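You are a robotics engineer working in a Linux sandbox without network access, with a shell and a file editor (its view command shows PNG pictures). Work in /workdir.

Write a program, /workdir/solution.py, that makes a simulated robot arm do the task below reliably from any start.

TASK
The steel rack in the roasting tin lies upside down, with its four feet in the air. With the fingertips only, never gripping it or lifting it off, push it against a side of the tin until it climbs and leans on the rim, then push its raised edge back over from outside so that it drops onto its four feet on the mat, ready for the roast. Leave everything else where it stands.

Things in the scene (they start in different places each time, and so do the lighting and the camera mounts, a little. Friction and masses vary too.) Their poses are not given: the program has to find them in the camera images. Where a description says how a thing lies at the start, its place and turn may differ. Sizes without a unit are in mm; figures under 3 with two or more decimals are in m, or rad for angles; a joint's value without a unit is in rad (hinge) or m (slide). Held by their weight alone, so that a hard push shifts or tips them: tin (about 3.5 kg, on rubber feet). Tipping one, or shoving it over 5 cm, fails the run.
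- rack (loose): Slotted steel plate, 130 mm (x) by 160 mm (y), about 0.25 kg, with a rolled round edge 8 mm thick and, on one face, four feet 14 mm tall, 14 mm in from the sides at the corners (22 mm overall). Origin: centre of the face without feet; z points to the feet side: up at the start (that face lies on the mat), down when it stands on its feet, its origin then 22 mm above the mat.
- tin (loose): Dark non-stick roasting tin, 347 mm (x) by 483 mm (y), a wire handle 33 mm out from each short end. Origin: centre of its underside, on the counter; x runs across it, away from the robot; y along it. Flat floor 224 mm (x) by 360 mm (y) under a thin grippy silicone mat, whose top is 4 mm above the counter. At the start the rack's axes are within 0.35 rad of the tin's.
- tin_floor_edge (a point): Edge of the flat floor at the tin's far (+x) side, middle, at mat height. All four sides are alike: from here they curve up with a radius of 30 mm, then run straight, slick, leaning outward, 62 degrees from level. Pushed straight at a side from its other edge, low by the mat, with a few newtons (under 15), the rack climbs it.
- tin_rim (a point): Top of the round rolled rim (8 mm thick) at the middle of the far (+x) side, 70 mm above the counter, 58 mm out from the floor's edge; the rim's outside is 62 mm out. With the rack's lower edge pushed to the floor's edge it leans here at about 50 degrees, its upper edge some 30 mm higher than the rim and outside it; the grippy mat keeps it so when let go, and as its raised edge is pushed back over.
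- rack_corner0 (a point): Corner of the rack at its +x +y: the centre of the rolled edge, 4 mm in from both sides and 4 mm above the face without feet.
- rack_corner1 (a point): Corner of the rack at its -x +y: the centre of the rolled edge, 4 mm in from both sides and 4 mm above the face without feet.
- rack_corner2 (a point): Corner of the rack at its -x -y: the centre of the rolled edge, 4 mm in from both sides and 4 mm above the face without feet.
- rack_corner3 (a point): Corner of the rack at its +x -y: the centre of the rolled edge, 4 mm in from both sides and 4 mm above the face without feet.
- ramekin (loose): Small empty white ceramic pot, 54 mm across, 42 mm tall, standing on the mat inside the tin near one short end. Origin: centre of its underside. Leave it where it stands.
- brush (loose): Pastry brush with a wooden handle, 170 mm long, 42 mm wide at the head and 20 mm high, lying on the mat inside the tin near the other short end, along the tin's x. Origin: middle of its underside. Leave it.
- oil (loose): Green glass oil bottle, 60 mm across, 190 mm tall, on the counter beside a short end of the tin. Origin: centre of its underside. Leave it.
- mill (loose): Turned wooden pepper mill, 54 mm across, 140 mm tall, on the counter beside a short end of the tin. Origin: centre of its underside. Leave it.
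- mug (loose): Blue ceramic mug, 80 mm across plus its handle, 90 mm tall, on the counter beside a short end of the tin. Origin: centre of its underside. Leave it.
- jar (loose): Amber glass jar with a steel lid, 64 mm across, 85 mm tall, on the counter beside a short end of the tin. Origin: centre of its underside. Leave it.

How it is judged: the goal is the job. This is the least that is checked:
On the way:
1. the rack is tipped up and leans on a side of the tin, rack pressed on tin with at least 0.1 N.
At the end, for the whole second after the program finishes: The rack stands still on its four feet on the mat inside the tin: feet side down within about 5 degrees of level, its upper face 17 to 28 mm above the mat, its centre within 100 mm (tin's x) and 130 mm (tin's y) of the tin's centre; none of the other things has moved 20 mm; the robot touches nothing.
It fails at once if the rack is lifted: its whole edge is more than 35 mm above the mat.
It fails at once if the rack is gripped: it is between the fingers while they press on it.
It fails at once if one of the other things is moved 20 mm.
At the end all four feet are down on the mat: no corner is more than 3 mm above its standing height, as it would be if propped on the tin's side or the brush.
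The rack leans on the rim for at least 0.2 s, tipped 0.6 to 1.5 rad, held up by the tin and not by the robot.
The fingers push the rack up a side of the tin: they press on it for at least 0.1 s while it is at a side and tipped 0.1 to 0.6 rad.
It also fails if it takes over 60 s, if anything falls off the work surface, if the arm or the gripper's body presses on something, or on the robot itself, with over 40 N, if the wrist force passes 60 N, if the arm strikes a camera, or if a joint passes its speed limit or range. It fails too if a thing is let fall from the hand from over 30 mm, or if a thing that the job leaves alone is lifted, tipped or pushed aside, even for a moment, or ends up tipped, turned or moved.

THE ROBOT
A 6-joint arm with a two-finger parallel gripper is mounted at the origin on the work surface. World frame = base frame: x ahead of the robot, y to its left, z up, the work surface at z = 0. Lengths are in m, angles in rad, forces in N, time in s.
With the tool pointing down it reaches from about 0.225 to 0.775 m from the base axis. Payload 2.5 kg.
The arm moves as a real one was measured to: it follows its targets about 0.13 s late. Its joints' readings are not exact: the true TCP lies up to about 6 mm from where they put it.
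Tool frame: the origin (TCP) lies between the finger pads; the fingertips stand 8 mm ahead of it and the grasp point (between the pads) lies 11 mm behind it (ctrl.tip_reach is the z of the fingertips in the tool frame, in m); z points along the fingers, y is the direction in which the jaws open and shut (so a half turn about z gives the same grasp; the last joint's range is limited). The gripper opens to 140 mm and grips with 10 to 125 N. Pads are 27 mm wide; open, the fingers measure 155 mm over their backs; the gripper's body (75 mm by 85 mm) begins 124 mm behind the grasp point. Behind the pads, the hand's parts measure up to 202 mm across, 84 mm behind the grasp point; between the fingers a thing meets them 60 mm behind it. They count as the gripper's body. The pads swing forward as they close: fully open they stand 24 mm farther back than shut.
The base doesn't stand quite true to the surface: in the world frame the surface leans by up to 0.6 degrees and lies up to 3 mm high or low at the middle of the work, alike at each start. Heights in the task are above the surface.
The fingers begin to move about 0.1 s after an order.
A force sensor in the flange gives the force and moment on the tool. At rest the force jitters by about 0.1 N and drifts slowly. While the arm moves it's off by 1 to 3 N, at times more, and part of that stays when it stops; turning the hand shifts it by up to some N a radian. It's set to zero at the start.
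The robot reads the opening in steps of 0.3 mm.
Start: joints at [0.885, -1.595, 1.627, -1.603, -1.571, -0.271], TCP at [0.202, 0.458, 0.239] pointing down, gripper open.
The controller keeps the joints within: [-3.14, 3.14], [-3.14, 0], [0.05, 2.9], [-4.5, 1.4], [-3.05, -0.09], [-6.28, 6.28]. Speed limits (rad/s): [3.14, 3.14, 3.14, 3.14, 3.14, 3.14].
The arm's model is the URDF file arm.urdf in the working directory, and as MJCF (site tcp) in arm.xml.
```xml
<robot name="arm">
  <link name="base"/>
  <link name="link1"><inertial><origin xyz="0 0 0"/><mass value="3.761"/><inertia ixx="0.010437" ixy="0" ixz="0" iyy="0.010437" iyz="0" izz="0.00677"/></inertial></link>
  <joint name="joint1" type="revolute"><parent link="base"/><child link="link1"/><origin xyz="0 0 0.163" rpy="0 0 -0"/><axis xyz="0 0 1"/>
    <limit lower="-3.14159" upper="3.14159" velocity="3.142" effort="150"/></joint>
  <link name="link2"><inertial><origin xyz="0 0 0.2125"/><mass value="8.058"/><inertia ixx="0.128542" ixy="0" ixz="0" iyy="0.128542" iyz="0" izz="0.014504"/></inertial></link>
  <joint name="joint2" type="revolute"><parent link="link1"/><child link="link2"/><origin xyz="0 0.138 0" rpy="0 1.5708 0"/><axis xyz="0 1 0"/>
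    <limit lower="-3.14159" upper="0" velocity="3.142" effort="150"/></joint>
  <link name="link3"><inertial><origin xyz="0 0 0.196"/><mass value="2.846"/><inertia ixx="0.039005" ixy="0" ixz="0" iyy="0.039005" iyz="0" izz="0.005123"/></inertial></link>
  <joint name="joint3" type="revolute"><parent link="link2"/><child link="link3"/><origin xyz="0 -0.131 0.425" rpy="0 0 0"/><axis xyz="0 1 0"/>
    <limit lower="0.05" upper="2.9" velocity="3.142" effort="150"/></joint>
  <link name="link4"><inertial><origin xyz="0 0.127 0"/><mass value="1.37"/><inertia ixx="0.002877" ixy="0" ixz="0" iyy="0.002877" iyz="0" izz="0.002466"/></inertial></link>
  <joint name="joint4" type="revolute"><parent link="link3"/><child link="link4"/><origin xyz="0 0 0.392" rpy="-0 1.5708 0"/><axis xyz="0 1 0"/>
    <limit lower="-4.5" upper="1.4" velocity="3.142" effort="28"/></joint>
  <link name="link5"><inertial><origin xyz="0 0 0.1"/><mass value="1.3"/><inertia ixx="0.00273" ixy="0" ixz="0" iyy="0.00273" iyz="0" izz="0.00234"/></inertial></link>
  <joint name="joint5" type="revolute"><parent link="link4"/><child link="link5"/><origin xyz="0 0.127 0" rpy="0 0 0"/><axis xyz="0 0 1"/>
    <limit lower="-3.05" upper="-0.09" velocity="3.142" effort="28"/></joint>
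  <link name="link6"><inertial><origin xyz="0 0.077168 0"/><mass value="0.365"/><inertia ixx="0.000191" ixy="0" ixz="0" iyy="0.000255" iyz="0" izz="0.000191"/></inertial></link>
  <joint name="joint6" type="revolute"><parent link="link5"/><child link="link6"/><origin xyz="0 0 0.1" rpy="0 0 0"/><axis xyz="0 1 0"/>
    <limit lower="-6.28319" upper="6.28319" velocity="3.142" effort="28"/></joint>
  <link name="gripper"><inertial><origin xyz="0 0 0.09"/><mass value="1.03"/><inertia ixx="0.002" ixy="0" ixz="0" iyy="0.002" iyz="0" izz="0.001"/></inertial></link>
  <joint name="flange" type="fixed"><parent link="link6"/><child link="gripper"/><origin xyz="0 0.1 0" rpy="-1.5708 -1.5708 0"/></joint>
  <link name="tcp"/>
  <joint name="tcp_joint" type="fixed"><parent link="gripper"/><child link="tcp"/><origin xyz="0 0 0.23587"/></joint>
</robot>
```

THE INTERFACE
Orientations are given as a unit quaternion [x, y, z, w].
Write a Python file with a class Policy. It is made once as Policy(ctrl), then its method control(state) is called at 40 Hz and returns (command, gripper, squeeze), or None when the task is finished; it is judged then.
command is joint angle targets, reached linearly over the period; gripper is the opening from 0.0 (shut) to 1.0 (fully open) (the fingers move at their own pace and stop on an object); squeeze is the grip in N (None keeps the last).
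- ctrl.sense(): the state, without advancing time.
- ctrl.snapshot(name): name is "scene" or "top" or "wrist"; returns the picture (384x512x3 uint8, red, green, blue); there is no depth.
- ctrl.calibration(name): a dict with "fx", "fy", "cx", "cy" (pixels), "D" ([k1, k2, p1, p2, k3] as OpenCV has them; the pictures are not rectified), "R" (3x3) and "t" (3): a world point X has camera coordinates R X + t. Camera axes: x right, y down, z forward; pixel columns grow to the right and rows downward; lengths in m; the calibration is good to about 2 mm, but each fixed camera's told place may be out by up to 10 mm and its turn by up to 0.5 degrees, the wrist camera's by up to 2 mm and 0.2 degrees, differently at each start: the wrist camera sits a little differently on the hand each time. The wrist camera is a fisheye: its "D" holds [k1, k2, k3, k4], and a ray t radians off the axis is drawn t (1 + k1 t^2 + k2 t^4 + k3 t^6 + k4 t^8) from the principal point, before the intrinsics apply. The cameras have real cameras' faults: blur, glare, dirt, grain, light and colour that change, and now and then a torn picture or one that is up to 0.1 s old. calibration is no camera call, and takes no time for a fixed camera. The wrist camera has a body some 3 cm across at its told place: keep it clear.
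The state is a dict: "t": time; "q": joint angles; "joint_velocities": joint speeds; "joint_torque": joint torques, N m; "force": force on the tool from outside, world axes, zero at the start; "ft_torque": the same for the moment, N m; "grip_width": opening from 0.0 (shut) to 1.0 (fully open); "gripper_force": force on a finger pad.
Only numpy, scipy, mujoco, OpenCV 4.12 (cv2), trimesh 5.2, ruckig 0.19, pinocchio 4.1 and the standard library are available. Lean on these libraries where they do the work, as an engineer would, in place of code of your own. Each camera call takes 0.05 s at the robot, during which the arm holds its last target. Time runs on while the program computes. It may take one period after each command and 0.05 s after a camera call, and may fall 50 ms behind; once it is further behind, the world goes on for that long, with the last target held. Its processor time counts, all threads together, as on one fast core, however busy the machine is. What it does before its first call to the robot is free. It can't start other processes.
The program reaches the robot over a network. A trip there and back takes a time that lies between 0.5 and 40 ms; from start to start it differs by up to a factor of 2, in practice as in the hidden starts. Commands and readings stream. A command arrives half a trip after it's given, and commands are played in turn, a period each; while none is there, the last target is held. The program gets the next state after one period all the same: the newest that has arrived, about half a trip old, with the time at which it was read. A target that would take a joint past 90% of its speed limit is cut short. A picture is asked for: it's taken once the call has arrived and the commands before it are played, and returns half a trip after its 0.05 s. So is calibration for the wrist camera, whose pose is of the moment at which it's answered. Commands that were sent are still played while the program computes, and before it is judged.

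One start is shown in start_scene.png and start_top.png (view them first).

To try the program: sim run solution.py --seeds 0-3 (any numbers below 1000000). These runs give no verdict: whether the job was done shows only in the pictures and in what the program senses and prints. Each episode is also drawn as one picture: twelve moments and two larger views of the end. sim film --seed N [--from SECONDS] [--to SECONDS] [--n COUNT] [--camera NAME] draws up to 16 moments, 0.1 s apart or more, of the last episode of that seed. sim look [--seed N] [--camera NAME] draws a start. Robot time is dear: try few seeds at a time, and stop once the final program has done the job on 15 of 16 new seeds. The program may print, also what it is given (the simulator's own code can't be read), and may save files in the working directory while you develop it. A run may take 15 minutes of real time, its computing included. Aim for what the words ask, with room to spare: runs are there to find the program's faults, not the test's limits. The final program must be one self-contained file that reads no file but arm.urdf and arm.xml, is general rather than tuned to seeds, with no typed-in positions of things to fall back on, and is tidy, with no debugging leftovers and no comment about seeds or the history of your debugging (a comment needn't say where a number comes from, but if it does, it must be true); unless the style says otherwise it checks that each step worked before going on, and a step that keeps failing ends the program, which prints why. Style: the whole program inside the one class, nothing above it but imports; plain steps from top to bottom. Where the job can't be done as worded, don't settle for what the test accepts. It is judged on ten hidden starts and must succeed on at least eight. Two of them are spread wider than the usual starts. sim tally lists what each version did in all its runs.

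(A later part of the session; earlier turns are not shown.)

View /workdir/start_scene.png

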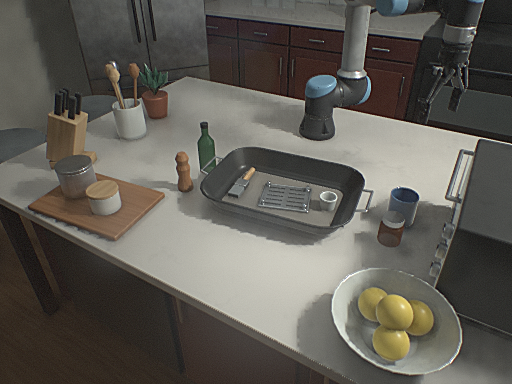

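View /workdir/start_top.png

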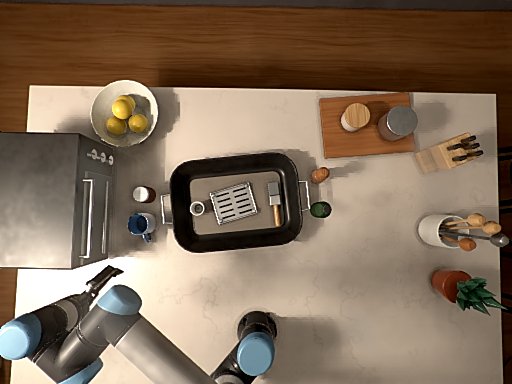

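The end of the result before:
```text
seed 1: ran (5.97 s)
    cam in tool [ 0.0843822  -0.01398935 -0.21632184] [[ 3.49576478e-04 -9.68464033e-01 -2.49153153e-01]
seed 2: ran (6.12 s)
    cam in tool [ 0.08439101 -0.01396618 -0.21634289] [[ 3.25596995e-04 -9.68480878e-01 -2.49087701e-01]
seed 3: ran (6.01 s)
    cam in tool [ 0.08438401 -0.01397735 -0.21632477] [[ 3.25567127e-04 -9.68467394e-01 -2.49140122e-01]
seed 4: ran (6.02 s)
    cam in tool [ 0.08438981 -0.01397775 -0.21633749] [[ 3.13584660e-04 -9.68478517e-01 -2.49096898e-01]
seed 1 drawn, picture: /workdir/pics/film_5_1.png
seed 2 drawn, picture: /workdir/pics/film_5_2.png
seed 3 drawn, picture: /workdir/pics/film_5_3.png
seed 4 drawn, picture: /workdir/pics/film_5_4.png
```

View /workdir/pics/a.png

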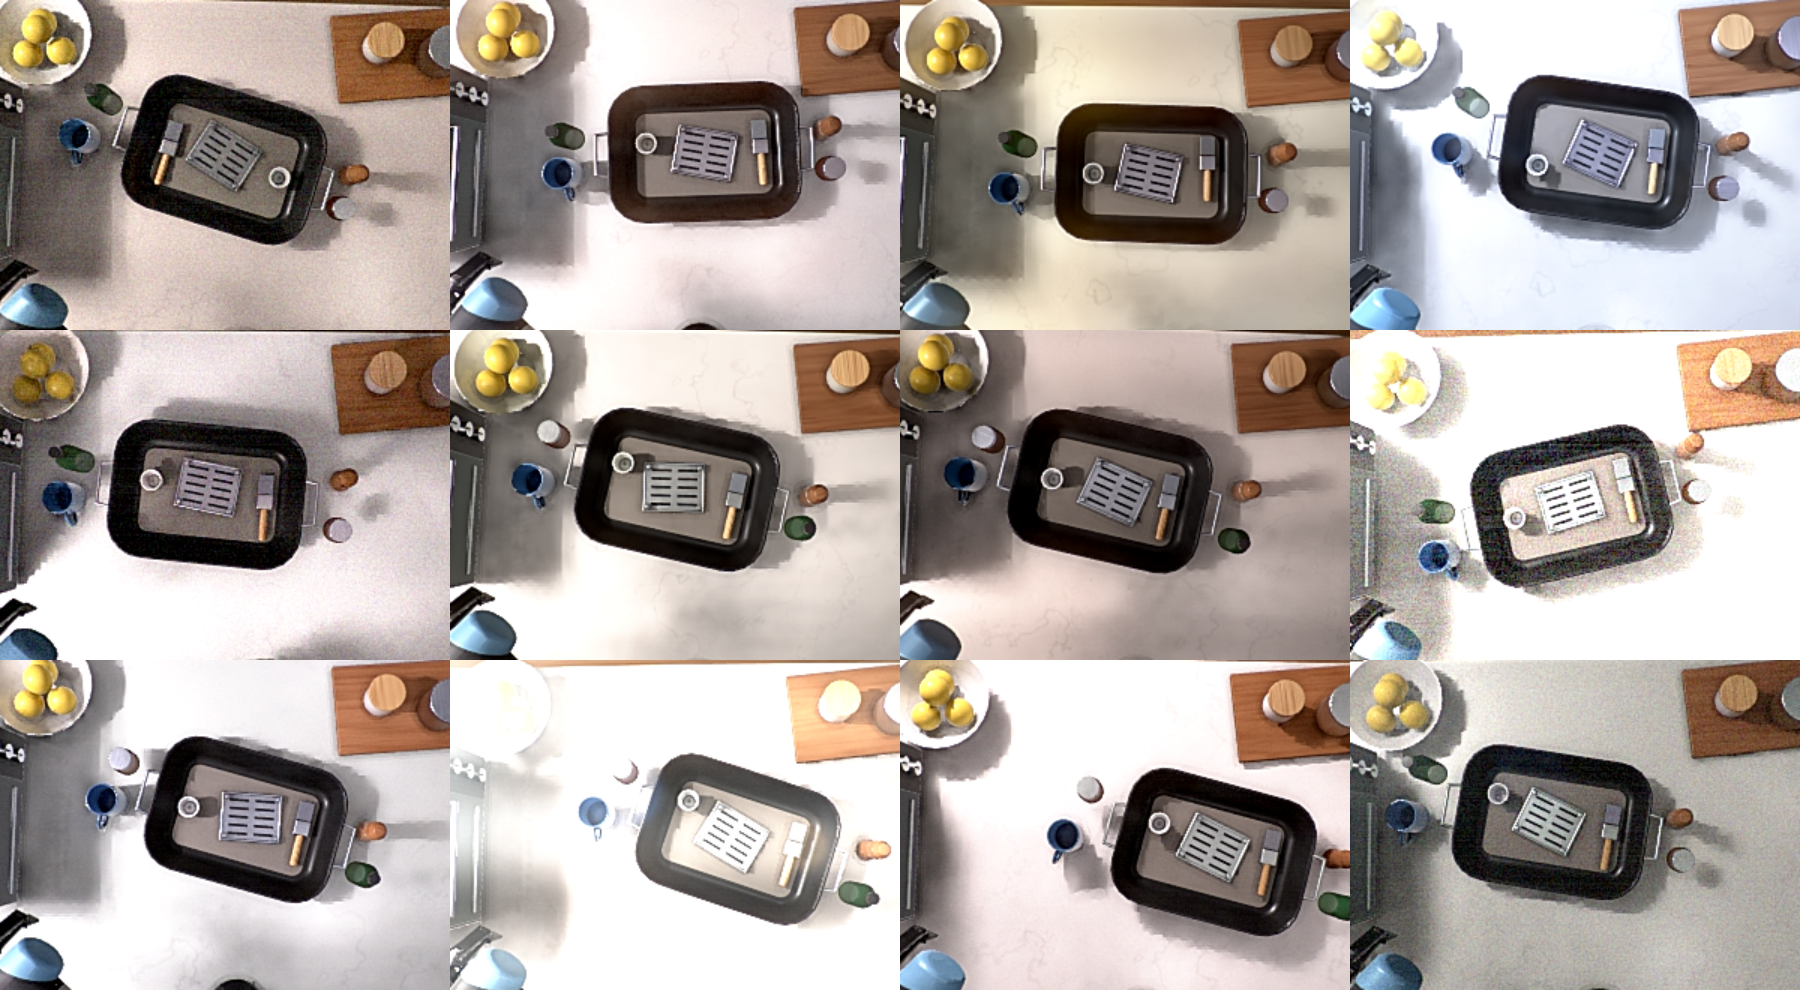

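```bash
cd /workdir; cat > dev/rect.py <<'E'
import pickle,glob,cv2,numpy as np,sys
def proj(cal,P):
    X=P@np.array(cal['R']).T+cal['t']; r=np.hypot(X[...,0],X[...,1]); t=np.arctan2(r,X[...,2]); k=cal['D']
    s=t*(1+k[0]*t**2)/r
    return np.stack([cal['fx']*X[...,0]*s+cal['cx'],cal['fy']*X[...,1]*s+cal['cy']],-1)
ims=[]
for f in sorted(glob.glob('data/c_*.pkl')):
    o=pickle.load(open(f,'rb')); ims.append(np.vstack([o[3]['im'],o[4]['im']])[...,::-1])
cv2.imwrite('pics/a.png',np.hstack(ims[1:]))
o=pickle.load(open(sorted(glob.glob('data/c_*.pkl'))[0],'rb'))[4]
u,v=np.meshgrid(np.arange(1300),np.arange(1000))
P=np.stack([0.70-v*.0004,0.33-u*.0004,0*u+.008],-1)
m=proj(o['cal'],P).astype('f'); cv2.imwrite('pics/b.png',cv2.remap(o['im'][...,::-1],m,None,cv2.INTER_CUBIC))
E
python dev/rect.py
```

View /workdir/pics/a.png

View /workdir/pics/b.png

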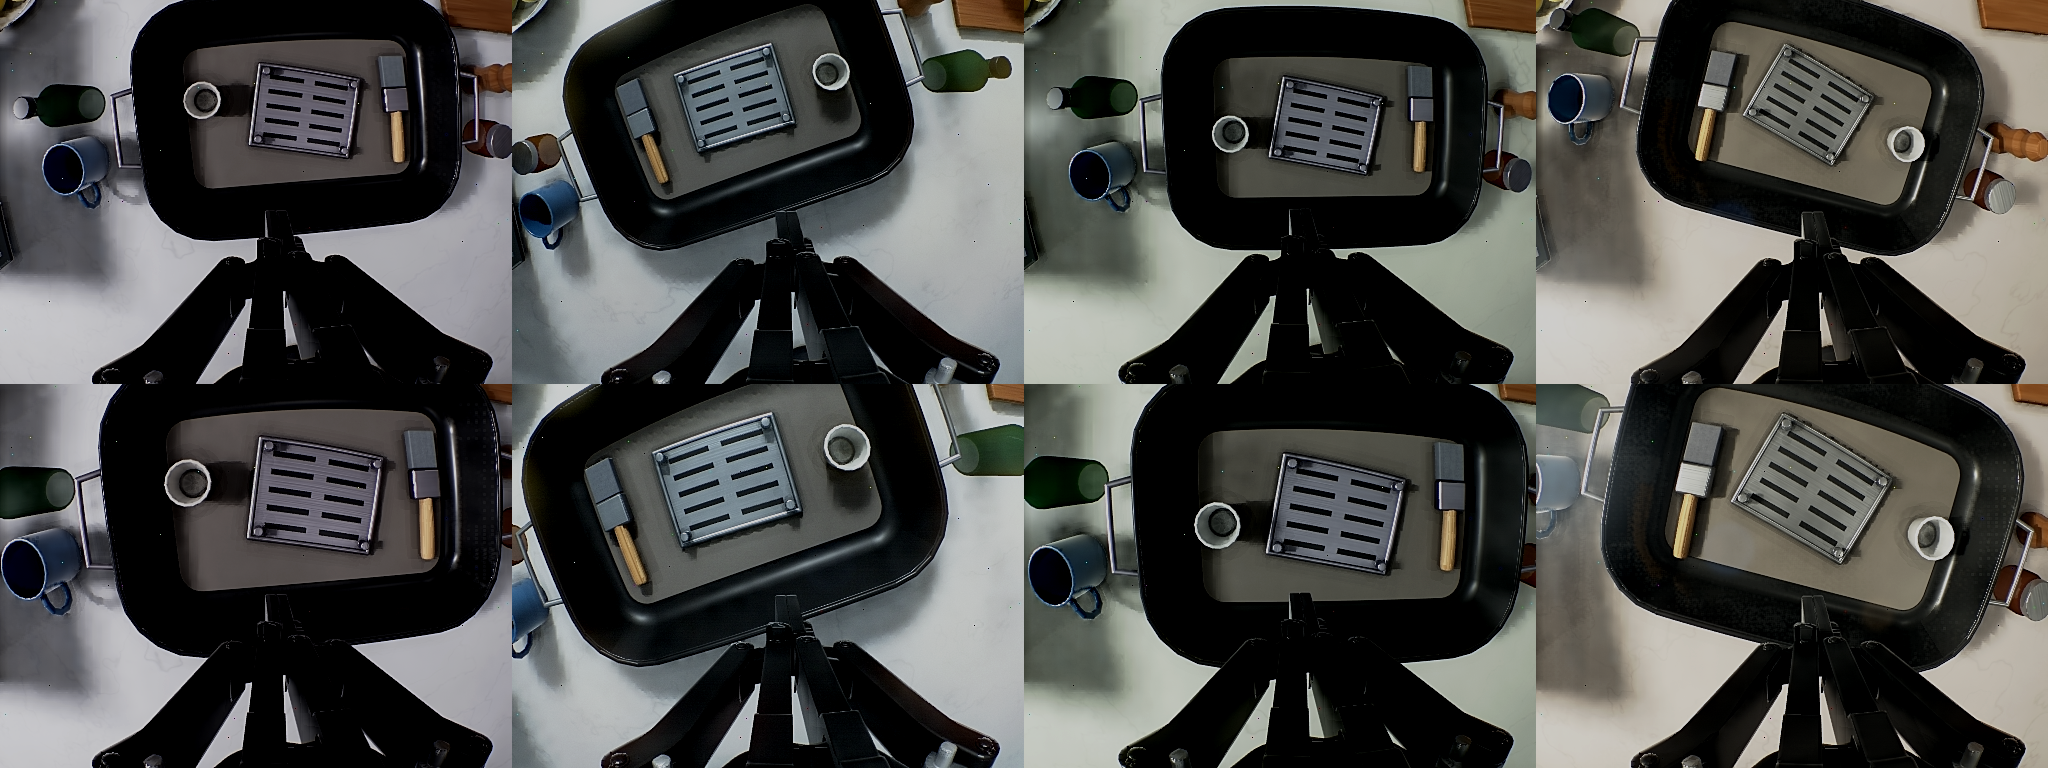

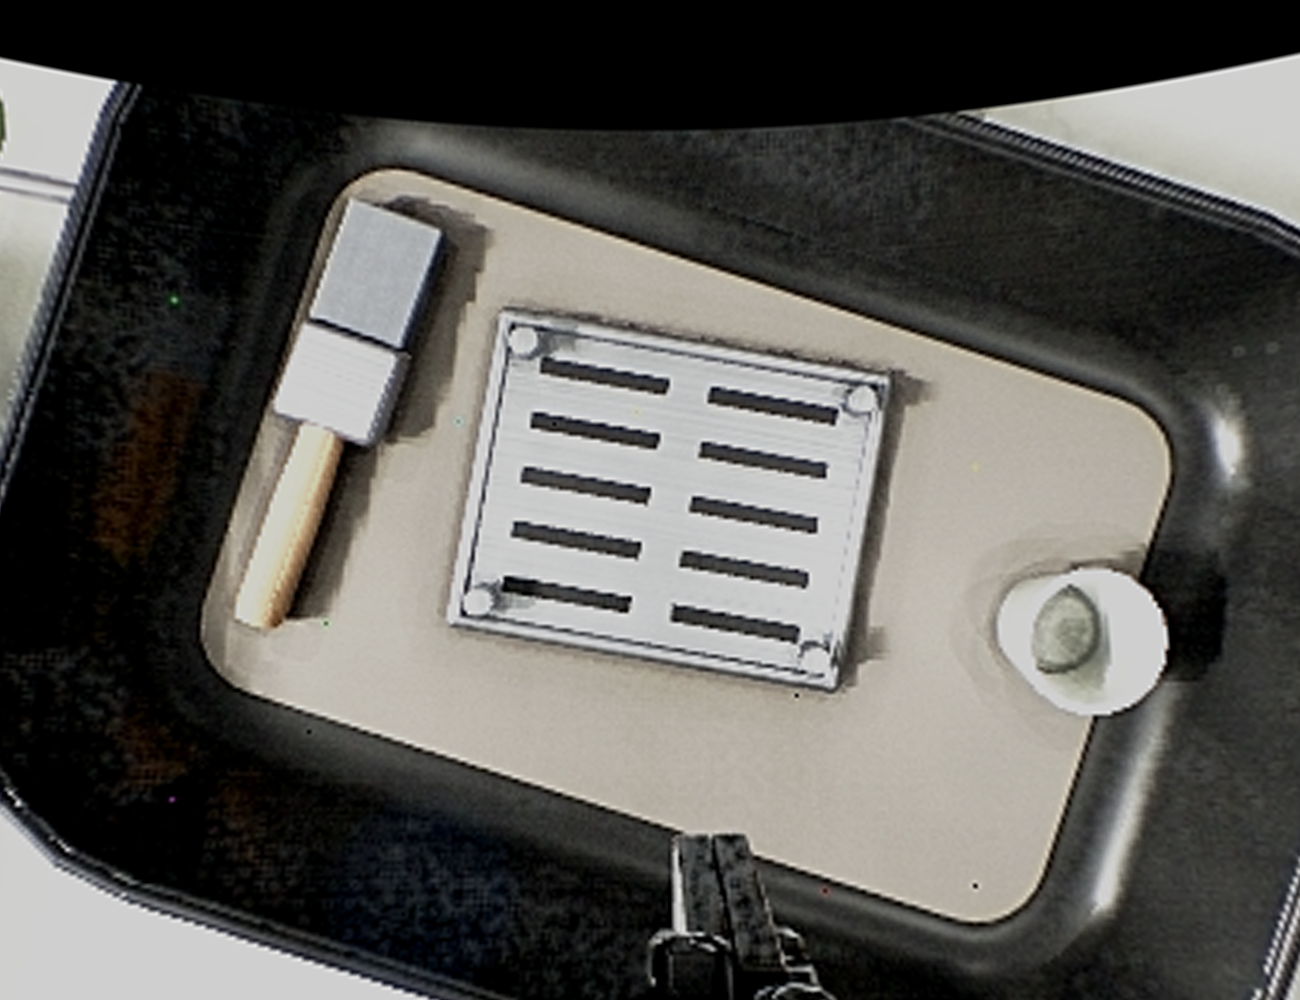

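```bash
cd /workdir; cat > dev/phys.py <<'E'
import mujoco,numpy as np,itertools,sys
def model(mm,mw,mf,cone='elliptic'):
    pts=[(0.112+.03*np.sin(a),.03*(1-np.cos(a))) for a in np.linspace(0,np.radians(62),7)]
    pts.append((pts[-1][0]+(.062-pts[-1][1])/np.tan(np.radians(62))+.001,.062))
    g=''
    for (a,b),(c,d) in zip(pts,pts[1:]):
        an=np.arctan2(d-b,c-a);L=np.hypot(d-b,c-a)/2
        g+=f'<geom type="box" size="{L} .2 .002" pos="{(a+c)/2+.002*np.sin(an)} 0 {(b+d)/2-.002*np.cos(an)}" euler="0 {-an} 0" friction="{mw}" priority="1"/>'
    g+=f'<geom type="capsule" size=".004" fromto=".17 -.2 .062 .17 .2 .062" friction="{mw}" priority="1"/>'
    C=[(.061,.076),(-.061,.076),(-.061,-.076),(.061,-.076)]
    r=''.join(f'<geom type="capsule" size=".004" fromto="{a} {b} .004 {c} {d} .004" mass=".025"/>' for (a,b),(c,d) in zip(C,C[1:]+C[:1]))
    r+=''.join(f'<geom type="cylinder" size=".006 .008" pos="{a*.051} {b*.066} .014" mass=".005"/>' for a in(1,-1) for b in (1,-1))
    return mujoco.MjModel.from_xml_string(f'''<mujoco><compiler angle="radian"/><option timestep=".001" cone="{cone}" impratio="5" integrator="implicitfast"/><default><geom solref=".005 1"/></default><worldbody>
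    <geom type="box" size=".112 .18 .01" pos="0 0 -.01" friction="{mm}" priority="1"/>{g}
    <body><freejoint/>{r}<geom type="box" size=".061 .076 .0015" pos="0 0 .004" mass=".13"/></body>
    <body gravcomp="1"><joint type="slide" axis="1 0 0" name="x"/><joint type="slide" axis="0 1 0" name="y"/><joint type="slide" axis="0 0 1" name="z"/><joint axis="0 0 1" name="r" armature=".01"/>
    <geom type="box" size=".0135 .0075 .033" pos="0 0 .033" mass="2" friction="{mf}" priority="2"/></body></worldbody>
    <actuator><position joint="x" kp="30000" kv="500"/><position joint="y" kp="30000" kv="500"/><position joint="z" kp="30000" kv="500"/><position joint="r" kp="100" kv="2"/></actuator></mujoco>''')
def pose(d):
    R=d.xmat[1].reshape(3,3); return d.xpos[1].copy(),np.arctan2(-R[0,1],R[1,1]),np.arctan2(R[2,0],R[2,2])
def trial(mm,mw,mf,yaw,x0,k,flip=False):
    m=model(mm,mw,mf);d=mujoco.MjData(m)
    d.qpos[:7]=[x0,0,0,np.cos(yaw/2),0,0,np.sin(yaw/2)]
    off=k*yaw
    p=np.array([x0-.065*np.cos(yaw)-off*np.sin(yaw)-.022,-.065*np.sin(yaw)+off*np.cos(yaw),.0012,0]); d.qpos[7:]=p; d.ctrl[:]=p
    S=dict(F=0,y=0,Y=0)
    def go(t,v=.05):
        a=d.ctrl.copy();n=int(np.linalg.norm((t-a)[:3])/v*100)+1
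        for i in range(n):
            d.ctrl[:]=a+(t-a)*(i+1)/n; mujoco.mj_step(m,d,10)
            if i>10:S['F']=max(S['F'],abs(d.actuator_force[0]))
            R=d.xmat[1].reshape(3,3); S['y']=max(S['y'],abs(d.xpos[1][1])+abs(R[1,0])*.065+abs(R[1,1])*.08)
    go(np.array([.112-.004-.0135,p[1],.0012,0])); go(d.ctrl-[.02,0,0,0]); mujoco.mj_step(m,d,300)
    c,yw,t=pose(d); s=f'mm{mm} mw{mw} mf{mf} yaw{yaw} x0{x0} k{k}: F{S["F"]:.1f} ext{S["y"]*1e3:.0f} y{c[1]*1e3:.0f} yaw{yw:.2f} tilt{t:.2f}'
    if flip:
        R=d.xmat[1].reshape(3,3); lo=c+R@[-.061,0,.004]
        f=lambda a:np.array([lo[0]+.122*np.cos(a)+.0175,c[1],lo[2]+.122*np.sin(a)-.014,0])
        p=f(t)+[.01,0,0,0]; d.qpos[7:]=p;d.ctrl[:]=p;S['F']=0
        for a in np.linspace(t,1.8,30): go(f(a))
        mujoco.mj_step(m,d,1500); c,yw,t=pose(d); s+=f' | F{S["F"]:.1f} c{(c*1e3).round()} yaw{yw:.2f} tilt{t:.2f} ext{S["y"]*1e3:.0f}'
    print(s)
for k in (0,.06,.12):
  for mm,mw,mf in((.6,.1,.8),(1,.15,.8),(1.3,.1,1.2),(1,.25,.5)):
    for yaw,x0 in((.35,0),(.15,-.01),(.04,.01)): trial(mm,mw,mf,yaw,x0,k,True)
E
python dev/phys.py
```

```text
mm0.6 mw0.1 mf0.8 yaw0.35 x00 k0: F5.3 ext165 y75 yaw1.18 tilt0.00 | F4940.7 c[23. 75.  0.] yaw1.18 tilt0.00 ext165
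mm0.6 mw0.1 mf0.8 yaw0.15 x0-0.01 k0: F5.2 ext103 y-7 yaw-0.00 tilt0.89 | F5.0 c[30. -7. 22.] yaw0.00 tilt3.14 ext103
mm0.6 mw0.1 mf0.8 yaw0.04 x00.01 k0: F5.2 ext89 y-2 yaw-0.00 tilt0.89 | F5.0 c[30. -2. 22.] yaw0.00 tilt3.14 ext89
mm1 mw0.15 mf0.8 yaw0.35 x00 k0: F5.3 ext167 y79 yaw1.23 tilt0.00 | F4613.7 c[31. 80.  1.] yaw1.24 tilt0.00 ext167
mm1 mw0.15 mf0.8 yaw0.15 x0-0.01 k0: F5.2 ext108 y-7 yaw0.00 tilt0.89 | F5.0 c[30. -7. 22.] yaw0.00 tilt3.14 ext108
mm1 mw0.15 mf0.8 yaw0.04 x00.01 k0: F5.4 ext94 y-2 yaw-0.00 tilt0.89 | F5.0 c[30. -2. 22.] yaw0.00 tilt3.14 ext94
mm1.3 mw0.1 mf1.2 yaw0.35 x00 k0: F5.3 ext169 y93 yaw1.42 tilt0.00 | F4957.1 c[32. 93.  0.] yaw1.42 tilt0.00 ext169
mm1.3 mw0.1 mf1.2 yaw0.15 x0-0.01 k0: F5.3 ext189 y123 yaw1.57 tilt-0.00 | F1085.8 c[ 60. 123.   7.] yaw1.57 tilt-0.00 ext189
mm1.3 mw0.1 mf1.2 yaw0.04 x00.01 k0: F58.4 ext105 y-0 yaw0.00 tilt0.73 | F5.0 c[12. -0. 22.] yaw0.00 tilt3.14 ext105
mm1 mw0.25 mf0.5 yaw0.35 x00 k0: F5.2 ext168 y76 yaw1.15 tilt0.00 | F4621.1 c[35. 76.  3.] yaw1.15 tilt0.00 ext168
mm1 mw0.25 mf0.5 yaw0.15 x0-0.01 k0: F5.2 ext104 y-2 yaw-0.00 tilt0.89 | F5.0 c[30. -2. 22.] yaw0.00 tilt3.14 ext104
mm1 mw0.25 mf0.5 yaw0.04 x00.01 k0: F5.2 ext89 y-1 yaw0.00 tilt0.89 | F5.0 c[30. -1. 22.] yaw-0.00 tilt3.14 ext89
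mm0.6 mw0.1 mf0.8 yaw0.35 x00 k0.06: F5.2 ext103 y-17 yaw0.00 tilt0.88 | F5.0 c[ 29. -17.  22.] yaw-0.00 tilt3.14 ext103
mm0.6 mw0.1 mf0.8 yaw0.15 x0-0.01 k0.06: F5.2 ext89 y-7 yaw-0.00 tilt0.89 | F5.0 c[30. -7. 22.] yaw0.00 tilt3.14 ext89
mm0.6 mw0.1 mf0.8 yaw0.04 x00.01 k0.06: F5.2 ext91 y-2 yaw0.00 tilt0.89 | F5.0 c[30. -2. 22.] yaw0.00 tilt3.14 ext91
mm1 mw0.15 mf0.8 yaw0.35 x00 k0.06: F10.7 ext125 y-20 yaw-0.03 tilt0.71 | F5.0 c[  6. -18.  22.] yaw-0.00 tilt-3.14 ext125
mm1 mw0.15 mf0.8 yaw0.15 x0-0.01 k0.06: F5.2 ext96 y-8 yaw-0.00 tilt0.89 | F5.0 c[30. -8. 22.] yaw0.00 tilt3.14 ext96
mm1 mw0.15 mf0.8 yaw0.04 x00.01 k0.06: F5.2 ext90 y-2 yaw-0.00 tilt0.88 | F5.0 c[30. -2. 22.] yaw-0.00 tilt3.14 ext90
mm1.3 mw0.1 mf1.2 yaw0.35 x00 k0.06: F65.6 ext137 y-37 yaw-0.21 tilt0.75 | F5.0 c[125. -24.  36.] yaw-0.00 tilt0.61 ext137
mm1.3 mw0.1 mf1.2 yaw0.15 x0-0.01 k0.06: F58.1 ext122 y-18 yaw-0.07 tilt0.71 | F5.0 c[  3. -12.  22.] yaw-0.00 tilt-3.14 ext122
mm1.3 mw0.1 mf1.2 yaw0.04 x00.01 k0.06: F55.6 ext112 y-5 yaw0.00 tilt0.73 | F5.0 c[11. -5. 22.] yaw0.00 tilt3.14 ext112
mm1 mw0.25 mf0.5 yaw0.35 x00 k0.06: F5.2 ext104 y-7 yaw-0.00 tilt0.89 | F5.0 c[30. -7. 22.] yaw-0.00 tilt3.14 ext104
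mm1 mw0.25 mf0.5 yaw0.15 x0-0.01 k0.06: F5.2 ext93 y-4 yaw-0.00 tilt0.89 | F5.0 c[30. -4. 22.] yaw-0.00 tilt3.14 ext93
mm1 mw0.25 mf0.5 yaw0.04 x00.01 k0.06: F5.2 ext84 y-1 yaw0.00 tilt0.89 | F5.0 c[30. -1. 22.] yaw-0.00 tilt3.14 ext84
mm0.6 mw0.1 mf0.8 yaw0.35 x00 k0.12: F6.3 ext130 y-34 yaw-0.25 tilt0.75 | F5.0 c[112. -14.  31.] yaw0.00 tilt0.53 ext130
mm0.6 mw0.1 mf0.8 yaw0.15 x0-0.01 k0.12: F5.2 ext101 y-7 yaw-0.00 tilt0.89 | F5.0 c[30. -7. 22.] yaw-0.00 tilt3.14 ext101
mm0.6 mw0.1 mf0.8 yaw0.04 x00.01 k0.12: F5.2 ext93 y-2 yaw0.00 tilt0.89 | F5.0 c[30. -2. 22.] yaw-0.00 tilt3.14 ext93
mm1 mw0.15 mf0.8 yaw0.35 x00 k0.12: F5.7 ext167 y-67 yaw-0.69 tilt0.49 | F94.3 c[62. -6.  1.] yaw-0.00 tilt0.02 ext168
mm1 mw0.15 mf0.8 yaw0.15 x0-0.01 k0.12: F10.9 ext118 y-15 yaw-0.07 tilt0.72 | F5.0 c[  2. -10.  22.] yaw-0.00 tilt-3.14 ext118
mm1 mw0.15 mf0.8 yaw0.04 x00.01 k0.12: F5.2 ext97 y-3 yaw0.00 tilt0.88 | F5.0 c[30. -3. 22.] yaw0.00 tilt3.14 ext97
mm1.3 mw0.1 mf1.2 yaw0.35 x00 k0.12: F6.8 ext162 y-63 yaw-0.66 tilt0.60 | F17.2 c[61. -8.  1.] yaw0.00 tilt0.02 ext162
mm1.3 mw0.1 mf1.2 yaw0.15 x0-0.01 k0.12: F67.2 ext125 y-25 yaw-0.20 tilt0.75 | F5.0 c[126. -13.  36.] yaw-0.00 tilt0.61 ext125
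mm1.3 mw0.1 mf1.2 yaw0.04 x00.01 k0.12: F54.9 ext114 y-5 yaw0.00 tilt0.72 | F5.0 c[10. -5. 22.] yaw-0.00 tilt3.14 ext114
mm1 mw0.25 mf0.5 yaw0.35 x00 k0.12: F6.4 ext125 y-29 yaw-0.25 tilt0.59 | F5.0 c[120.  -8.  34.] yaw-0.00 tilt0.58 ext125
mm1 mw0.25 mf0.5 yaw0.15 x0-0.01 k0.12: F5.2 ext99 y-6 yaw-0.00 tilt0.88 | F5.0 c[30. -6. 22.] yaw-0.00 tilt3.14 ext99
mm1 mw0.25 mf0.5 yaw0.04 x00.01 k0.12: F5.2 ext92 y-3 yaw0.00 tilt0.88 | F5.0 c[30. -3. 22.] yaw0.00 tilt3.14 ext92
```

```bash
cd /workdir; python - <<'E'
s=open('dev/phys.py').read()
s=s[:s.index('def trial')]
s=s.replace("def model(mm,mw,mf,","def model(mm,mw,mf,w,").replace('<geom type="box" size=".0135 .0075 .033" pos="0 0 .033" mass="2" friction="{mf}" priority="2"/>','<geom type="box" size=".0135 .00375 .033" pos="0 {w} .033" mass="1" friction="{mf}" priority="2"/><geom type="box" size=".0135 .00375 .033" pos="0 {-w} .033" mass="1" friction="{mf}" priority="2"/>')
s+='''
def trial(mm,mw,mf,yaw,x0,y0,w,L,h=.0015,steer=1):
    m=model(mm,mw,mf,w);d=mujoco.MjData(m)
    d.qpos[:7]=[x0,y0,0,np.cos(yaw/2),0,0,np.sin(yaw/2)]
    f=lambda x,y,a,g=0:np.array([x-(.0785+g)*np.cos(a),y-(.0785+g)*np.sin(a),h,a])
    p=f(x0,y0,yaw,.005); d.qpos[7:]=p; d.ctrl[:]=p
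    S=dict(F=0,y=0,Y=0)
    def go(t,v=.05):
        a=d.ctrl.copy();n=int(np.linalg.norm((t-a)[:3])/v*100)+1
        for i in range(n):
            d.ctrl[:]=a+(t-a)*(i+1)/n; mujoco.mj_step(m,d,10)
            if i>10:S['F']=max(S['F'],abs(d.actuator_force[0]))
            R=d.xmat[1].reshape(3,3); S['y']=max(S['y'],abs(d.xpos[1][1])+abs(R[1,0])*.065+abs(R[1,1])*.08)
    go(f(x0,y0,yaw)); y1=y0*(1-steer)
    go(f(x0+L,y1,0)); c,yw,t=pose(d); s1=f'mid y{c[1]*1e3:.0f} yaw{yw:.2f}'
    go(np.array([.108-.004-.0135,y1,h,0])); F=S['F'];go(d.ctrl-[.02,0,0,0]); mujoco.mj_step(m,d,300)
    c,yw,t=pose(d); print(f'mm{mm} mw{mw} mf{mf} yaw{yaw} x0{x0} y0{y0} w{w} L{L}: {s1} F{F:.1f} ext{S["y"]*1e3:.0f} y{c[1]*1e3:.0f} yaw{yw:.2f} tilt{t:.2f}')
if __name__=='__main__':
 for w,L in ((.04,.04),(.048,.04),(.048,.02)):
  for mm,mw,mf in((.6,.1,.8),(1,.15,.8),(1.3,.1,1.2),(1,.25,.5)):
    for yaw,x0,y0 in((.35,0,0),(.35,.015,.012),(.35,.015,-.012),(.04,.01,.012)): trial(mm,mw,mf,yaw,x0,y0,w,L)
'''
open('dev/phys2.py','w').write(s)
E
python dev/phys2.py
```

```text
mm0.6 mw0.1 mf0.8 yaw0.35 x00 y00 w0.04 L0.04: mid y5 yaw0.08 F4.5 ext97 y1 yaw0.00 tilt0.85
mm0.6 mw0.1 mf0.8 yaw0.35 x00.015 y00.012 w0.04 L0.04: mid y6 yaw0.06 F4.5 ext109 y2 yaw-0.00 tilt0.85
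mm0.6 mw0.1 mf0.8 yaw0.35 x00.015 y0-0.012 w0.04 L0.04: mid y-3 yaw0.03 F4.4 ext109 y-5 yaw0.00 tilt0.85
mm0.6 mw0.1 mf0.8 yaw0.04 x00.01 y00.012 w0.04 L0.04: mid y4 yaw0.00 F4.4 ext95 y4 yaw0.00 tilt0.85
mm1 mw0.15 mf0.8 yaw0.35 x00 y00 w0.04 L0.04: mid y6 yaw0.09 F6.9 ext98 y2 yaw0.00 tilt0.85
mm1 mw0.15 mf0.8 yaw0.35 x00.015 y00.012 w0.04 L0.04: mid y9 yaw0.11 F7.5 ext109 y3 yaw-0.00 tilt0.85
mm1 mw0.15 mf0.8 yaw0.35 x00.015 y0-0.012 w0.04 L0.04: mid y0 yaw0.05 F5.9 ext109 y-3 yaw0.00 tilt0.85
mm1 mw0.15 mf0.8 yaw0.04 x00.01 y00.012 w0.04 L0.04: mid y4 yaw0.00 F6.0 ext95 y4 yaw-0.00 tilt0.85
mm1.3 mw0.1 mf1.2 yaw0.35 x00 y00 w0.04 L0.04: mid y6 yaw0.09 F119.8 ext98 y0 yaw-0.00 tilt0.81
mm1.3 mw0.1 mf1.2 yaw0.35 x00.015 y00.012 w0.04 L0.04: mid y14 yaw0.19 F115.2 ext119 y1 yaw0.00 tilt0.81
mm1.3 mw0.1 mf1.2 yaw0.35 x00.015 y0-0.012 w0.04 L0.04: mid y6 yaw0.10 F124.1 ext109 y-0 yaw0.00 tilt0.81
mm1.3 mw0.1 mf1.2 yaw0.04 x00.01 y00.012 w0.04 L0.04: mid y2 yaw0.00 F116.2 ext95 y1 yaw0.00 tilt0.81
mm1 mw0.25 mf0.5 yaw0.35 x00 y00 w0.04 L0.04: mid y6 yaw0.07 F4.9 ext97 y3 yaw-0.00 tilt0.85
mm1 mw0.25 mf0.5 yaw0.35 x00.015 y00.012 w0.04 L0.04: mid y12 yaw0.10 F4.6 ext109 y7 yaw-0.00 tilt0.85
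mm1 mw0.25 mf0.5 yaw0.35 x00.015 y0-0.012 w0.04 L0.04: mid y-2 yaw0.04 F5.0 ext109 y-4 yaw0.00 tilt0.85
mm1 mw0.25 mf0.5 yaw0.04 x00.01 y00.012 w0.04 L0.04: mid y7 yaw0.00 F4.7 ext95 y6 yaw-0.00 tilt0.85
mm0.6 mw0.1 mf0.8 yaw0.35 x00 y00 w0.048 L0.04: mid y3 yaw0.06 F4.7 ext97 y1 yaw-0.00 tilt0.85
mm0.6 mw0.1 mf0.8 yaw0.35 x00.015 y00.012 w0.048 L0.04: mid y6 yaw0.05 F4.5 ext109 y3 yaw0.00 tilt0.85
mm0.6 mw0.1 mf0.8 yaw0.35 x00.015 y0-0.012 w0.048 L0.04: mid y-6 yaw0.01 F4.3 ext109 y-6 yaw-0.00 tilt0.85
mm0.6 mw0.1 mf0.8 yaw0.04 x00.01 y00.012 w0.048 L0.04: mid y4 yaw0.00 F4.5 ext95 y4 yaw-0.00 tilt0.85
mm1 mw0.15 mf0.8 yaw0.35 x00 y00 w0.048 L0.04: mid y4 yaw0.06 F7.8 ext97 y2 yaw0.00 tilt0.85
mm1 mw0.15 mf0.8 yaw0.35 x00.015 y00.012 w0.048 L0.04: mid y7 yaw0.08 F7.6 ext109 y3 yaw0.00 tilt0.85
mm1 mw0.15 mf0.8 yaw0.35 x00.015 y0-0.012 w0.048 L0.04: mid y-2 yaw0.03 F7.5 ext109 y-3 yaw0.00 tilt0.85
mm1 mw0.15 mf0.8 yaw0.04 x00.01 y00.012 w0.048 L0.04: mid y4 yaw0.00 F7.4 ext95 y4 yaw-0.00 tilt0.85
mm1.3 mw0.1 mf1.2 yaw0.35 x00 y00 w0.048 L0.04: mid y4 yaw0.07 F158.6 ext97 y0 yaw0.00 tilt0.80
mm1.3 mw0.1 mf1.2 yaw0.35 x00.015 y00.012 w0.048 L0.04: mid y8 yaw0.11 F161.6 ext109 y1 yaw0.00 tilt0.80
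mm1.3 mw0.1 mf1.2 yaw0.35 x00.015 y0-0.012 w0.048 L0.04: mid y3 yaw0.06 F157.4 ext109 y-0 yaw-0.00 tilt0.80
mm1.3 mw0.1 mf1.2 yaw0.04 x00.01 y00.012 w0.048 L0.04: mid y2 yaw0.00 F125.2 ext95 y1 yaw0.00 tilt0.81
mm1 mw0.25 mf0.5 yaw0.35 x00 y00 w0.048 L0.04: mid y4 yaw0.04 F3.8 ext97 y3 yaw0.00 tilt0.85
mm1 mw0.25 mf0.5 yaw0.35 x00.015 y00.012 w0.048 L0.04: mid y11 yaw0.08 F5.7 ext109 y7 yaw0.00 tilt0.85
mm1 mw0.25 mf0.5 yaw0.35 x00.015 y0-0.012 w0.048 L0.04: mid y-4 yaw0.02 F4.5 ext109 y-5 yaw-0.00 tilt0.85
mm1 mw0.25 mf0.5 yaw0.04 x00.01 y00.012 w0.048 L0.04: mid y7 yaw0.00 F5.1 ext95 y7 yaw-0.00 tilt0.85
mm0.6 mw0.1 mf0.8 yaw0.35 x00 y00 w0.048 L0.02: mid y7 yaw0.14 F4.9 ext98 y1 yaw0.00 tilt0.85
mm0.6 mw0.1 mf0.8 yaw0.35 x00.015 y00.012 w0.048 L0.02: mid y13 yaw0.18 F4.7 ext109 y3 yaw0.00 tilt0.85
mm0.6 mw0.1 mf0.8 yaw0.35 x00.015 y0-0.012 w0.048 L0.02: mid y-2 yaw0.11 F4.9 ext109 y-8 yaw-0.00 tilt0.85
mm0.6 mw0.1 mf0.8 yaw0.04 x00.01 y00.012 w0.048 L0.02: mid y5 yaw0.00 F4.7 ext95 y5 yaw-0.00 tilt0.85
mm1 mw0.15 mf0.8 yaw0.35 x00 y00 w0.048 L0.02: mid y8 yaw0.14 F7.5 ext98 y2 yaw0.00 tilt0.85
mm1 mw0.15 mf0.8 yaw0.35 x00.015 y00.012 w0.048 L0.02: mid y14 yaw0.20 F7.3 ext109 y4 yaw0.00 tilt0.85
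mm1 mw0.15 mf0.8 yaw0.35 x00.015 y0-0.012 w0.048 L0.02: mid y2 yaw0.10 F7.9 ext109 y-3 yaw0.00 tilt0.85
mm1 mw0.15 mf0.8 yaw0.04 x00.01 y00.012 w0.048 L0.02: mid y5 yaw0.00 F8.2 ext95 y5 yaw-0.00 tilt0.85
mm1.3 mw0.1 mf1.2 yaw0.35 x00 y00 w0.048 L0.02: mid y9 yaw0.14 F168.2 ext99 y0 yaw-0.00 tilt0.79
mm1.3 mw0.1 mf1.2 yaw0.35 x00.015 y00.012 w0.048 L0.02: mid y12 yaw0.18 F136.8 ext109 y1 yaw-0.00 tilt0.81
mm1.3 mw0.1 mf1.2 yaw0.35 x00.015 y0-0.012 w0.048 L0.02: mid y5 yaw0.10 F161.7 ext109 y-1 yaw-0.00 tilt0.79
mm1.3 mw0.1 mf1.2 yaw0.04 x00.01 y00.012 w0.048 L0.02: mid y3 yaw0.01 F171.9 ext95 y2 yaw0.00 tilt0.79
mm1 mw0.25 mf0.5 yaw0.35 x00 y00 w0.048 L0.02: mid y8 yaw0.14 F5.2 ext98 y4 yaw0.00 tilt0.85
mm1 mw0.25 mf0.5 yaw0.35 x00.015 y00.012 w0.048 L0.02: mid y14 yaw0.18 F4.3 ext109 y7 yaw0.00 tilt0.85
mm1 mw0.25 mf0.5 yaw0.35 x00.015 y0-0.012 w0.048 L0.02: mid y-1 yaw0.10 F4.3 ext109 y-5 yaw0.00 tilt0.85
mm1 mw0.25 mf0.5 yaw0.04 x00.01 y00.012 w0.048 L0.02: mid y7 yaw0.00 F4.2 ext95 y7 yaw0.00 tilt0.85
```

```bash
cd /workdir; cat > dev/p3.py <<'E'
import sys;sys.path.insert(0,'dev')
from phys2 import *
for h,rise in((.0015,0),(.0015,.001),(.0005,0)):
  m=model(1.3,.1,1.2,.045);d=mujoco.MjData(m);d.qpos[:3]=[.03,0,0];d.qpos[7:]=d.ctrl[:]=[-.05,0,h,0]
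  for i in range(280):
    d.ctrl[0]+=.0005; d.ctrl[2]+=rise/280; mujoco.mj_step(m,d,10)
    if i%20==19:
        c,y,t=pose(d);lo=c+d.xmat[1].reshape(3,3)@[-.061,0,.004];print((d.qpos[7:10]*1e3).round(1),(lo*1e3).round(1),round(t,2),d.actuator_force[:3].round(1))
  print()
E
python dev/p3.py
```

```text
[-40.8  -0.    1.6] [-23.4  -0.    4. ] 0.0 [ 3.6  0.  -3.7]
[-30.8   0.    1.6] [-13.4  -0.    4. ] 0.0 [ 1.6 -0.  -2.4]
[-20.8  -0.    1.6] [-3.4 -0.   4. ] 0.01 [ 3.2  0.  -5.4]
[-10.7  -0.    1.5] [ 6.8 -0.   4. ] 0.05 [-4.4  0.   0.9]
[-0.7  0.   1.5] [16.8 -0.   4. ] 0.15 [-3.2 -0.   1.7]
[9.3 0.  1.5] [26.7 -0.   4. ] 0.26 [-3.3  0.   1.6]
[19.3  0.   1.5] [36.7 -0.   4. ] 0.36 [-3.9  0.   2. ]
[29.2 -0.   1.6] [46.6  0.   4. ] 0.45 [ 7.1  0.1 -7. ]
[39.1  0.   1.7] [56.6 -0.   4. ] 0.53 [ 3.1 -0.1 -4.5]
[48.5  0.   2.2] [65.9 -0.   4. ] 0.58 [ 25.1  -0.2 -22. ]
[57.7 -0.   2.8] [75.1 -0.   4. ] 0.62 [ 52.1   0.  -42.3]
[66.7  0.   3.6] [84.   0.   3.9] 0.67 [ 80.   -0.7 -63.8]
[75.9  0.   4.1] [93.1  0.   4. ] 0.73 [106.6  -0.3 -83.9]
[85.3  0.   4.6] [102.3   0.    4. ] 0.8 [126.1  -0.3 -98.6]

[-40.8  -0.    1.6] [-23.3  -0.    4. ] 0.0 [-2.   0.  -0.5]
[-30.9   0.    1.8] [-13.5   0.    4. ] 0.0 [ 5.4 -0.5 -5.3]
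[-20.7  -0.    1.8] [-0.9 -0.4  4. ] 0.03 [-0.4  0.4 -2.3]
[-10.9   0.    1.9] [ 6.6 -0.2  4. ] 0.05 [ 7.5 -0.8 -7.2]
[-0.7  0.   1.9] [16.7 -0.2  4. ] 0.15 [-2.1 -0.1  0.4]
[ 9.3 -0.   1.9] [26.8 -0.2  4. ] 0.26 [-1.8  0.2 -0.4]
[19.3  0.   2. ] [36.7 -0.1  4. ] 0.36 [-3.1  0.2  1.3]
[29.3 -0.   2.1] [46.7 -0.2  4. ] 0.45 [ 0.1  0.4 -1.5]
[39.2  0.   2.2] [56.7 -0.2  4. ] 0.53 [-0.  -0.2 -2. ]
[49.1  0.   2.4] [66.5 -0.2  4. ] 0.58 [ 7.  -0.  -7.6]
[58.5  0.   2.9] [76.  -0.2  4. ] 0.63 [ 23.8  -0.4 -20.1]
[67.7 -0.   3.6] [85.  -0.2  4. ] 0.68 [ 37.9   0.1 -30.8]
[76.9  0.   4.3] [94.2 -0.2  4. ] 0.74 [ 76.9  -0.2 -61.2]
[86.1 -0.   5. ] [103.2  -0.2   3.9] 0.81 [ 98.5   0.5 -77.6]

[-40.8  -0.    0.6] [-23.4  -0.    4. ] 0.0 [ 3.6  0.  -3.7]
[-30.8   0.    0.6] [-13.4  -0.    4. ] 0.0 [ 1.6 -0.  -2.4]
[-20.8  -0.    0.6] [-3.4 -0.   4. ] 0.01 [ 3.2  0.  -5.4]
[-10.7  -0.    0.5] [ 6.8 -0.   4. ] 0.05 [-4.4  0.   0.9]
[-0.7  0.   0.5] [16.8 -0.   4. ] 0.15 [-3.2 -0.   1.7]
[9.3 0.  0.5] [26.7 -0.   4. ] 0.26 [-3.3  0.   1.6]
[19.3  0.   0.5] [36.7 -0.   4. ] 0.36 [-3.9  0.   2. ]
[29.2 -0.   0.6] [46.6  0.   4. ] 0.45 [ 7.1  0.1 -7. ]
[39.1  0.   0.7] [56.6 -0.   4. ] 0.53 [ 3.1 -0.1 -4.5]
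[48.5  0.   1.2] [65.9 -0.   4. ] 0.58 [ 25.1  -0.2 -22. ]
[57.7 -0.   1.8] [75.1 -0.   4. ] 0.62 [ 52.1   0.  -42.3]
[66.7  0.   2.6] [84.   0.   3.9] 0.67 [ 80.   -0.7 -63.8]
[75.9  0.   3.1] [93.1  0.   4. ] 0.73 [106.7  -0.3 -83.9]
[85.4 -0.   3.5] [102.7   0.    3.9] 0.81 [113.    1.4 -88.7]
```

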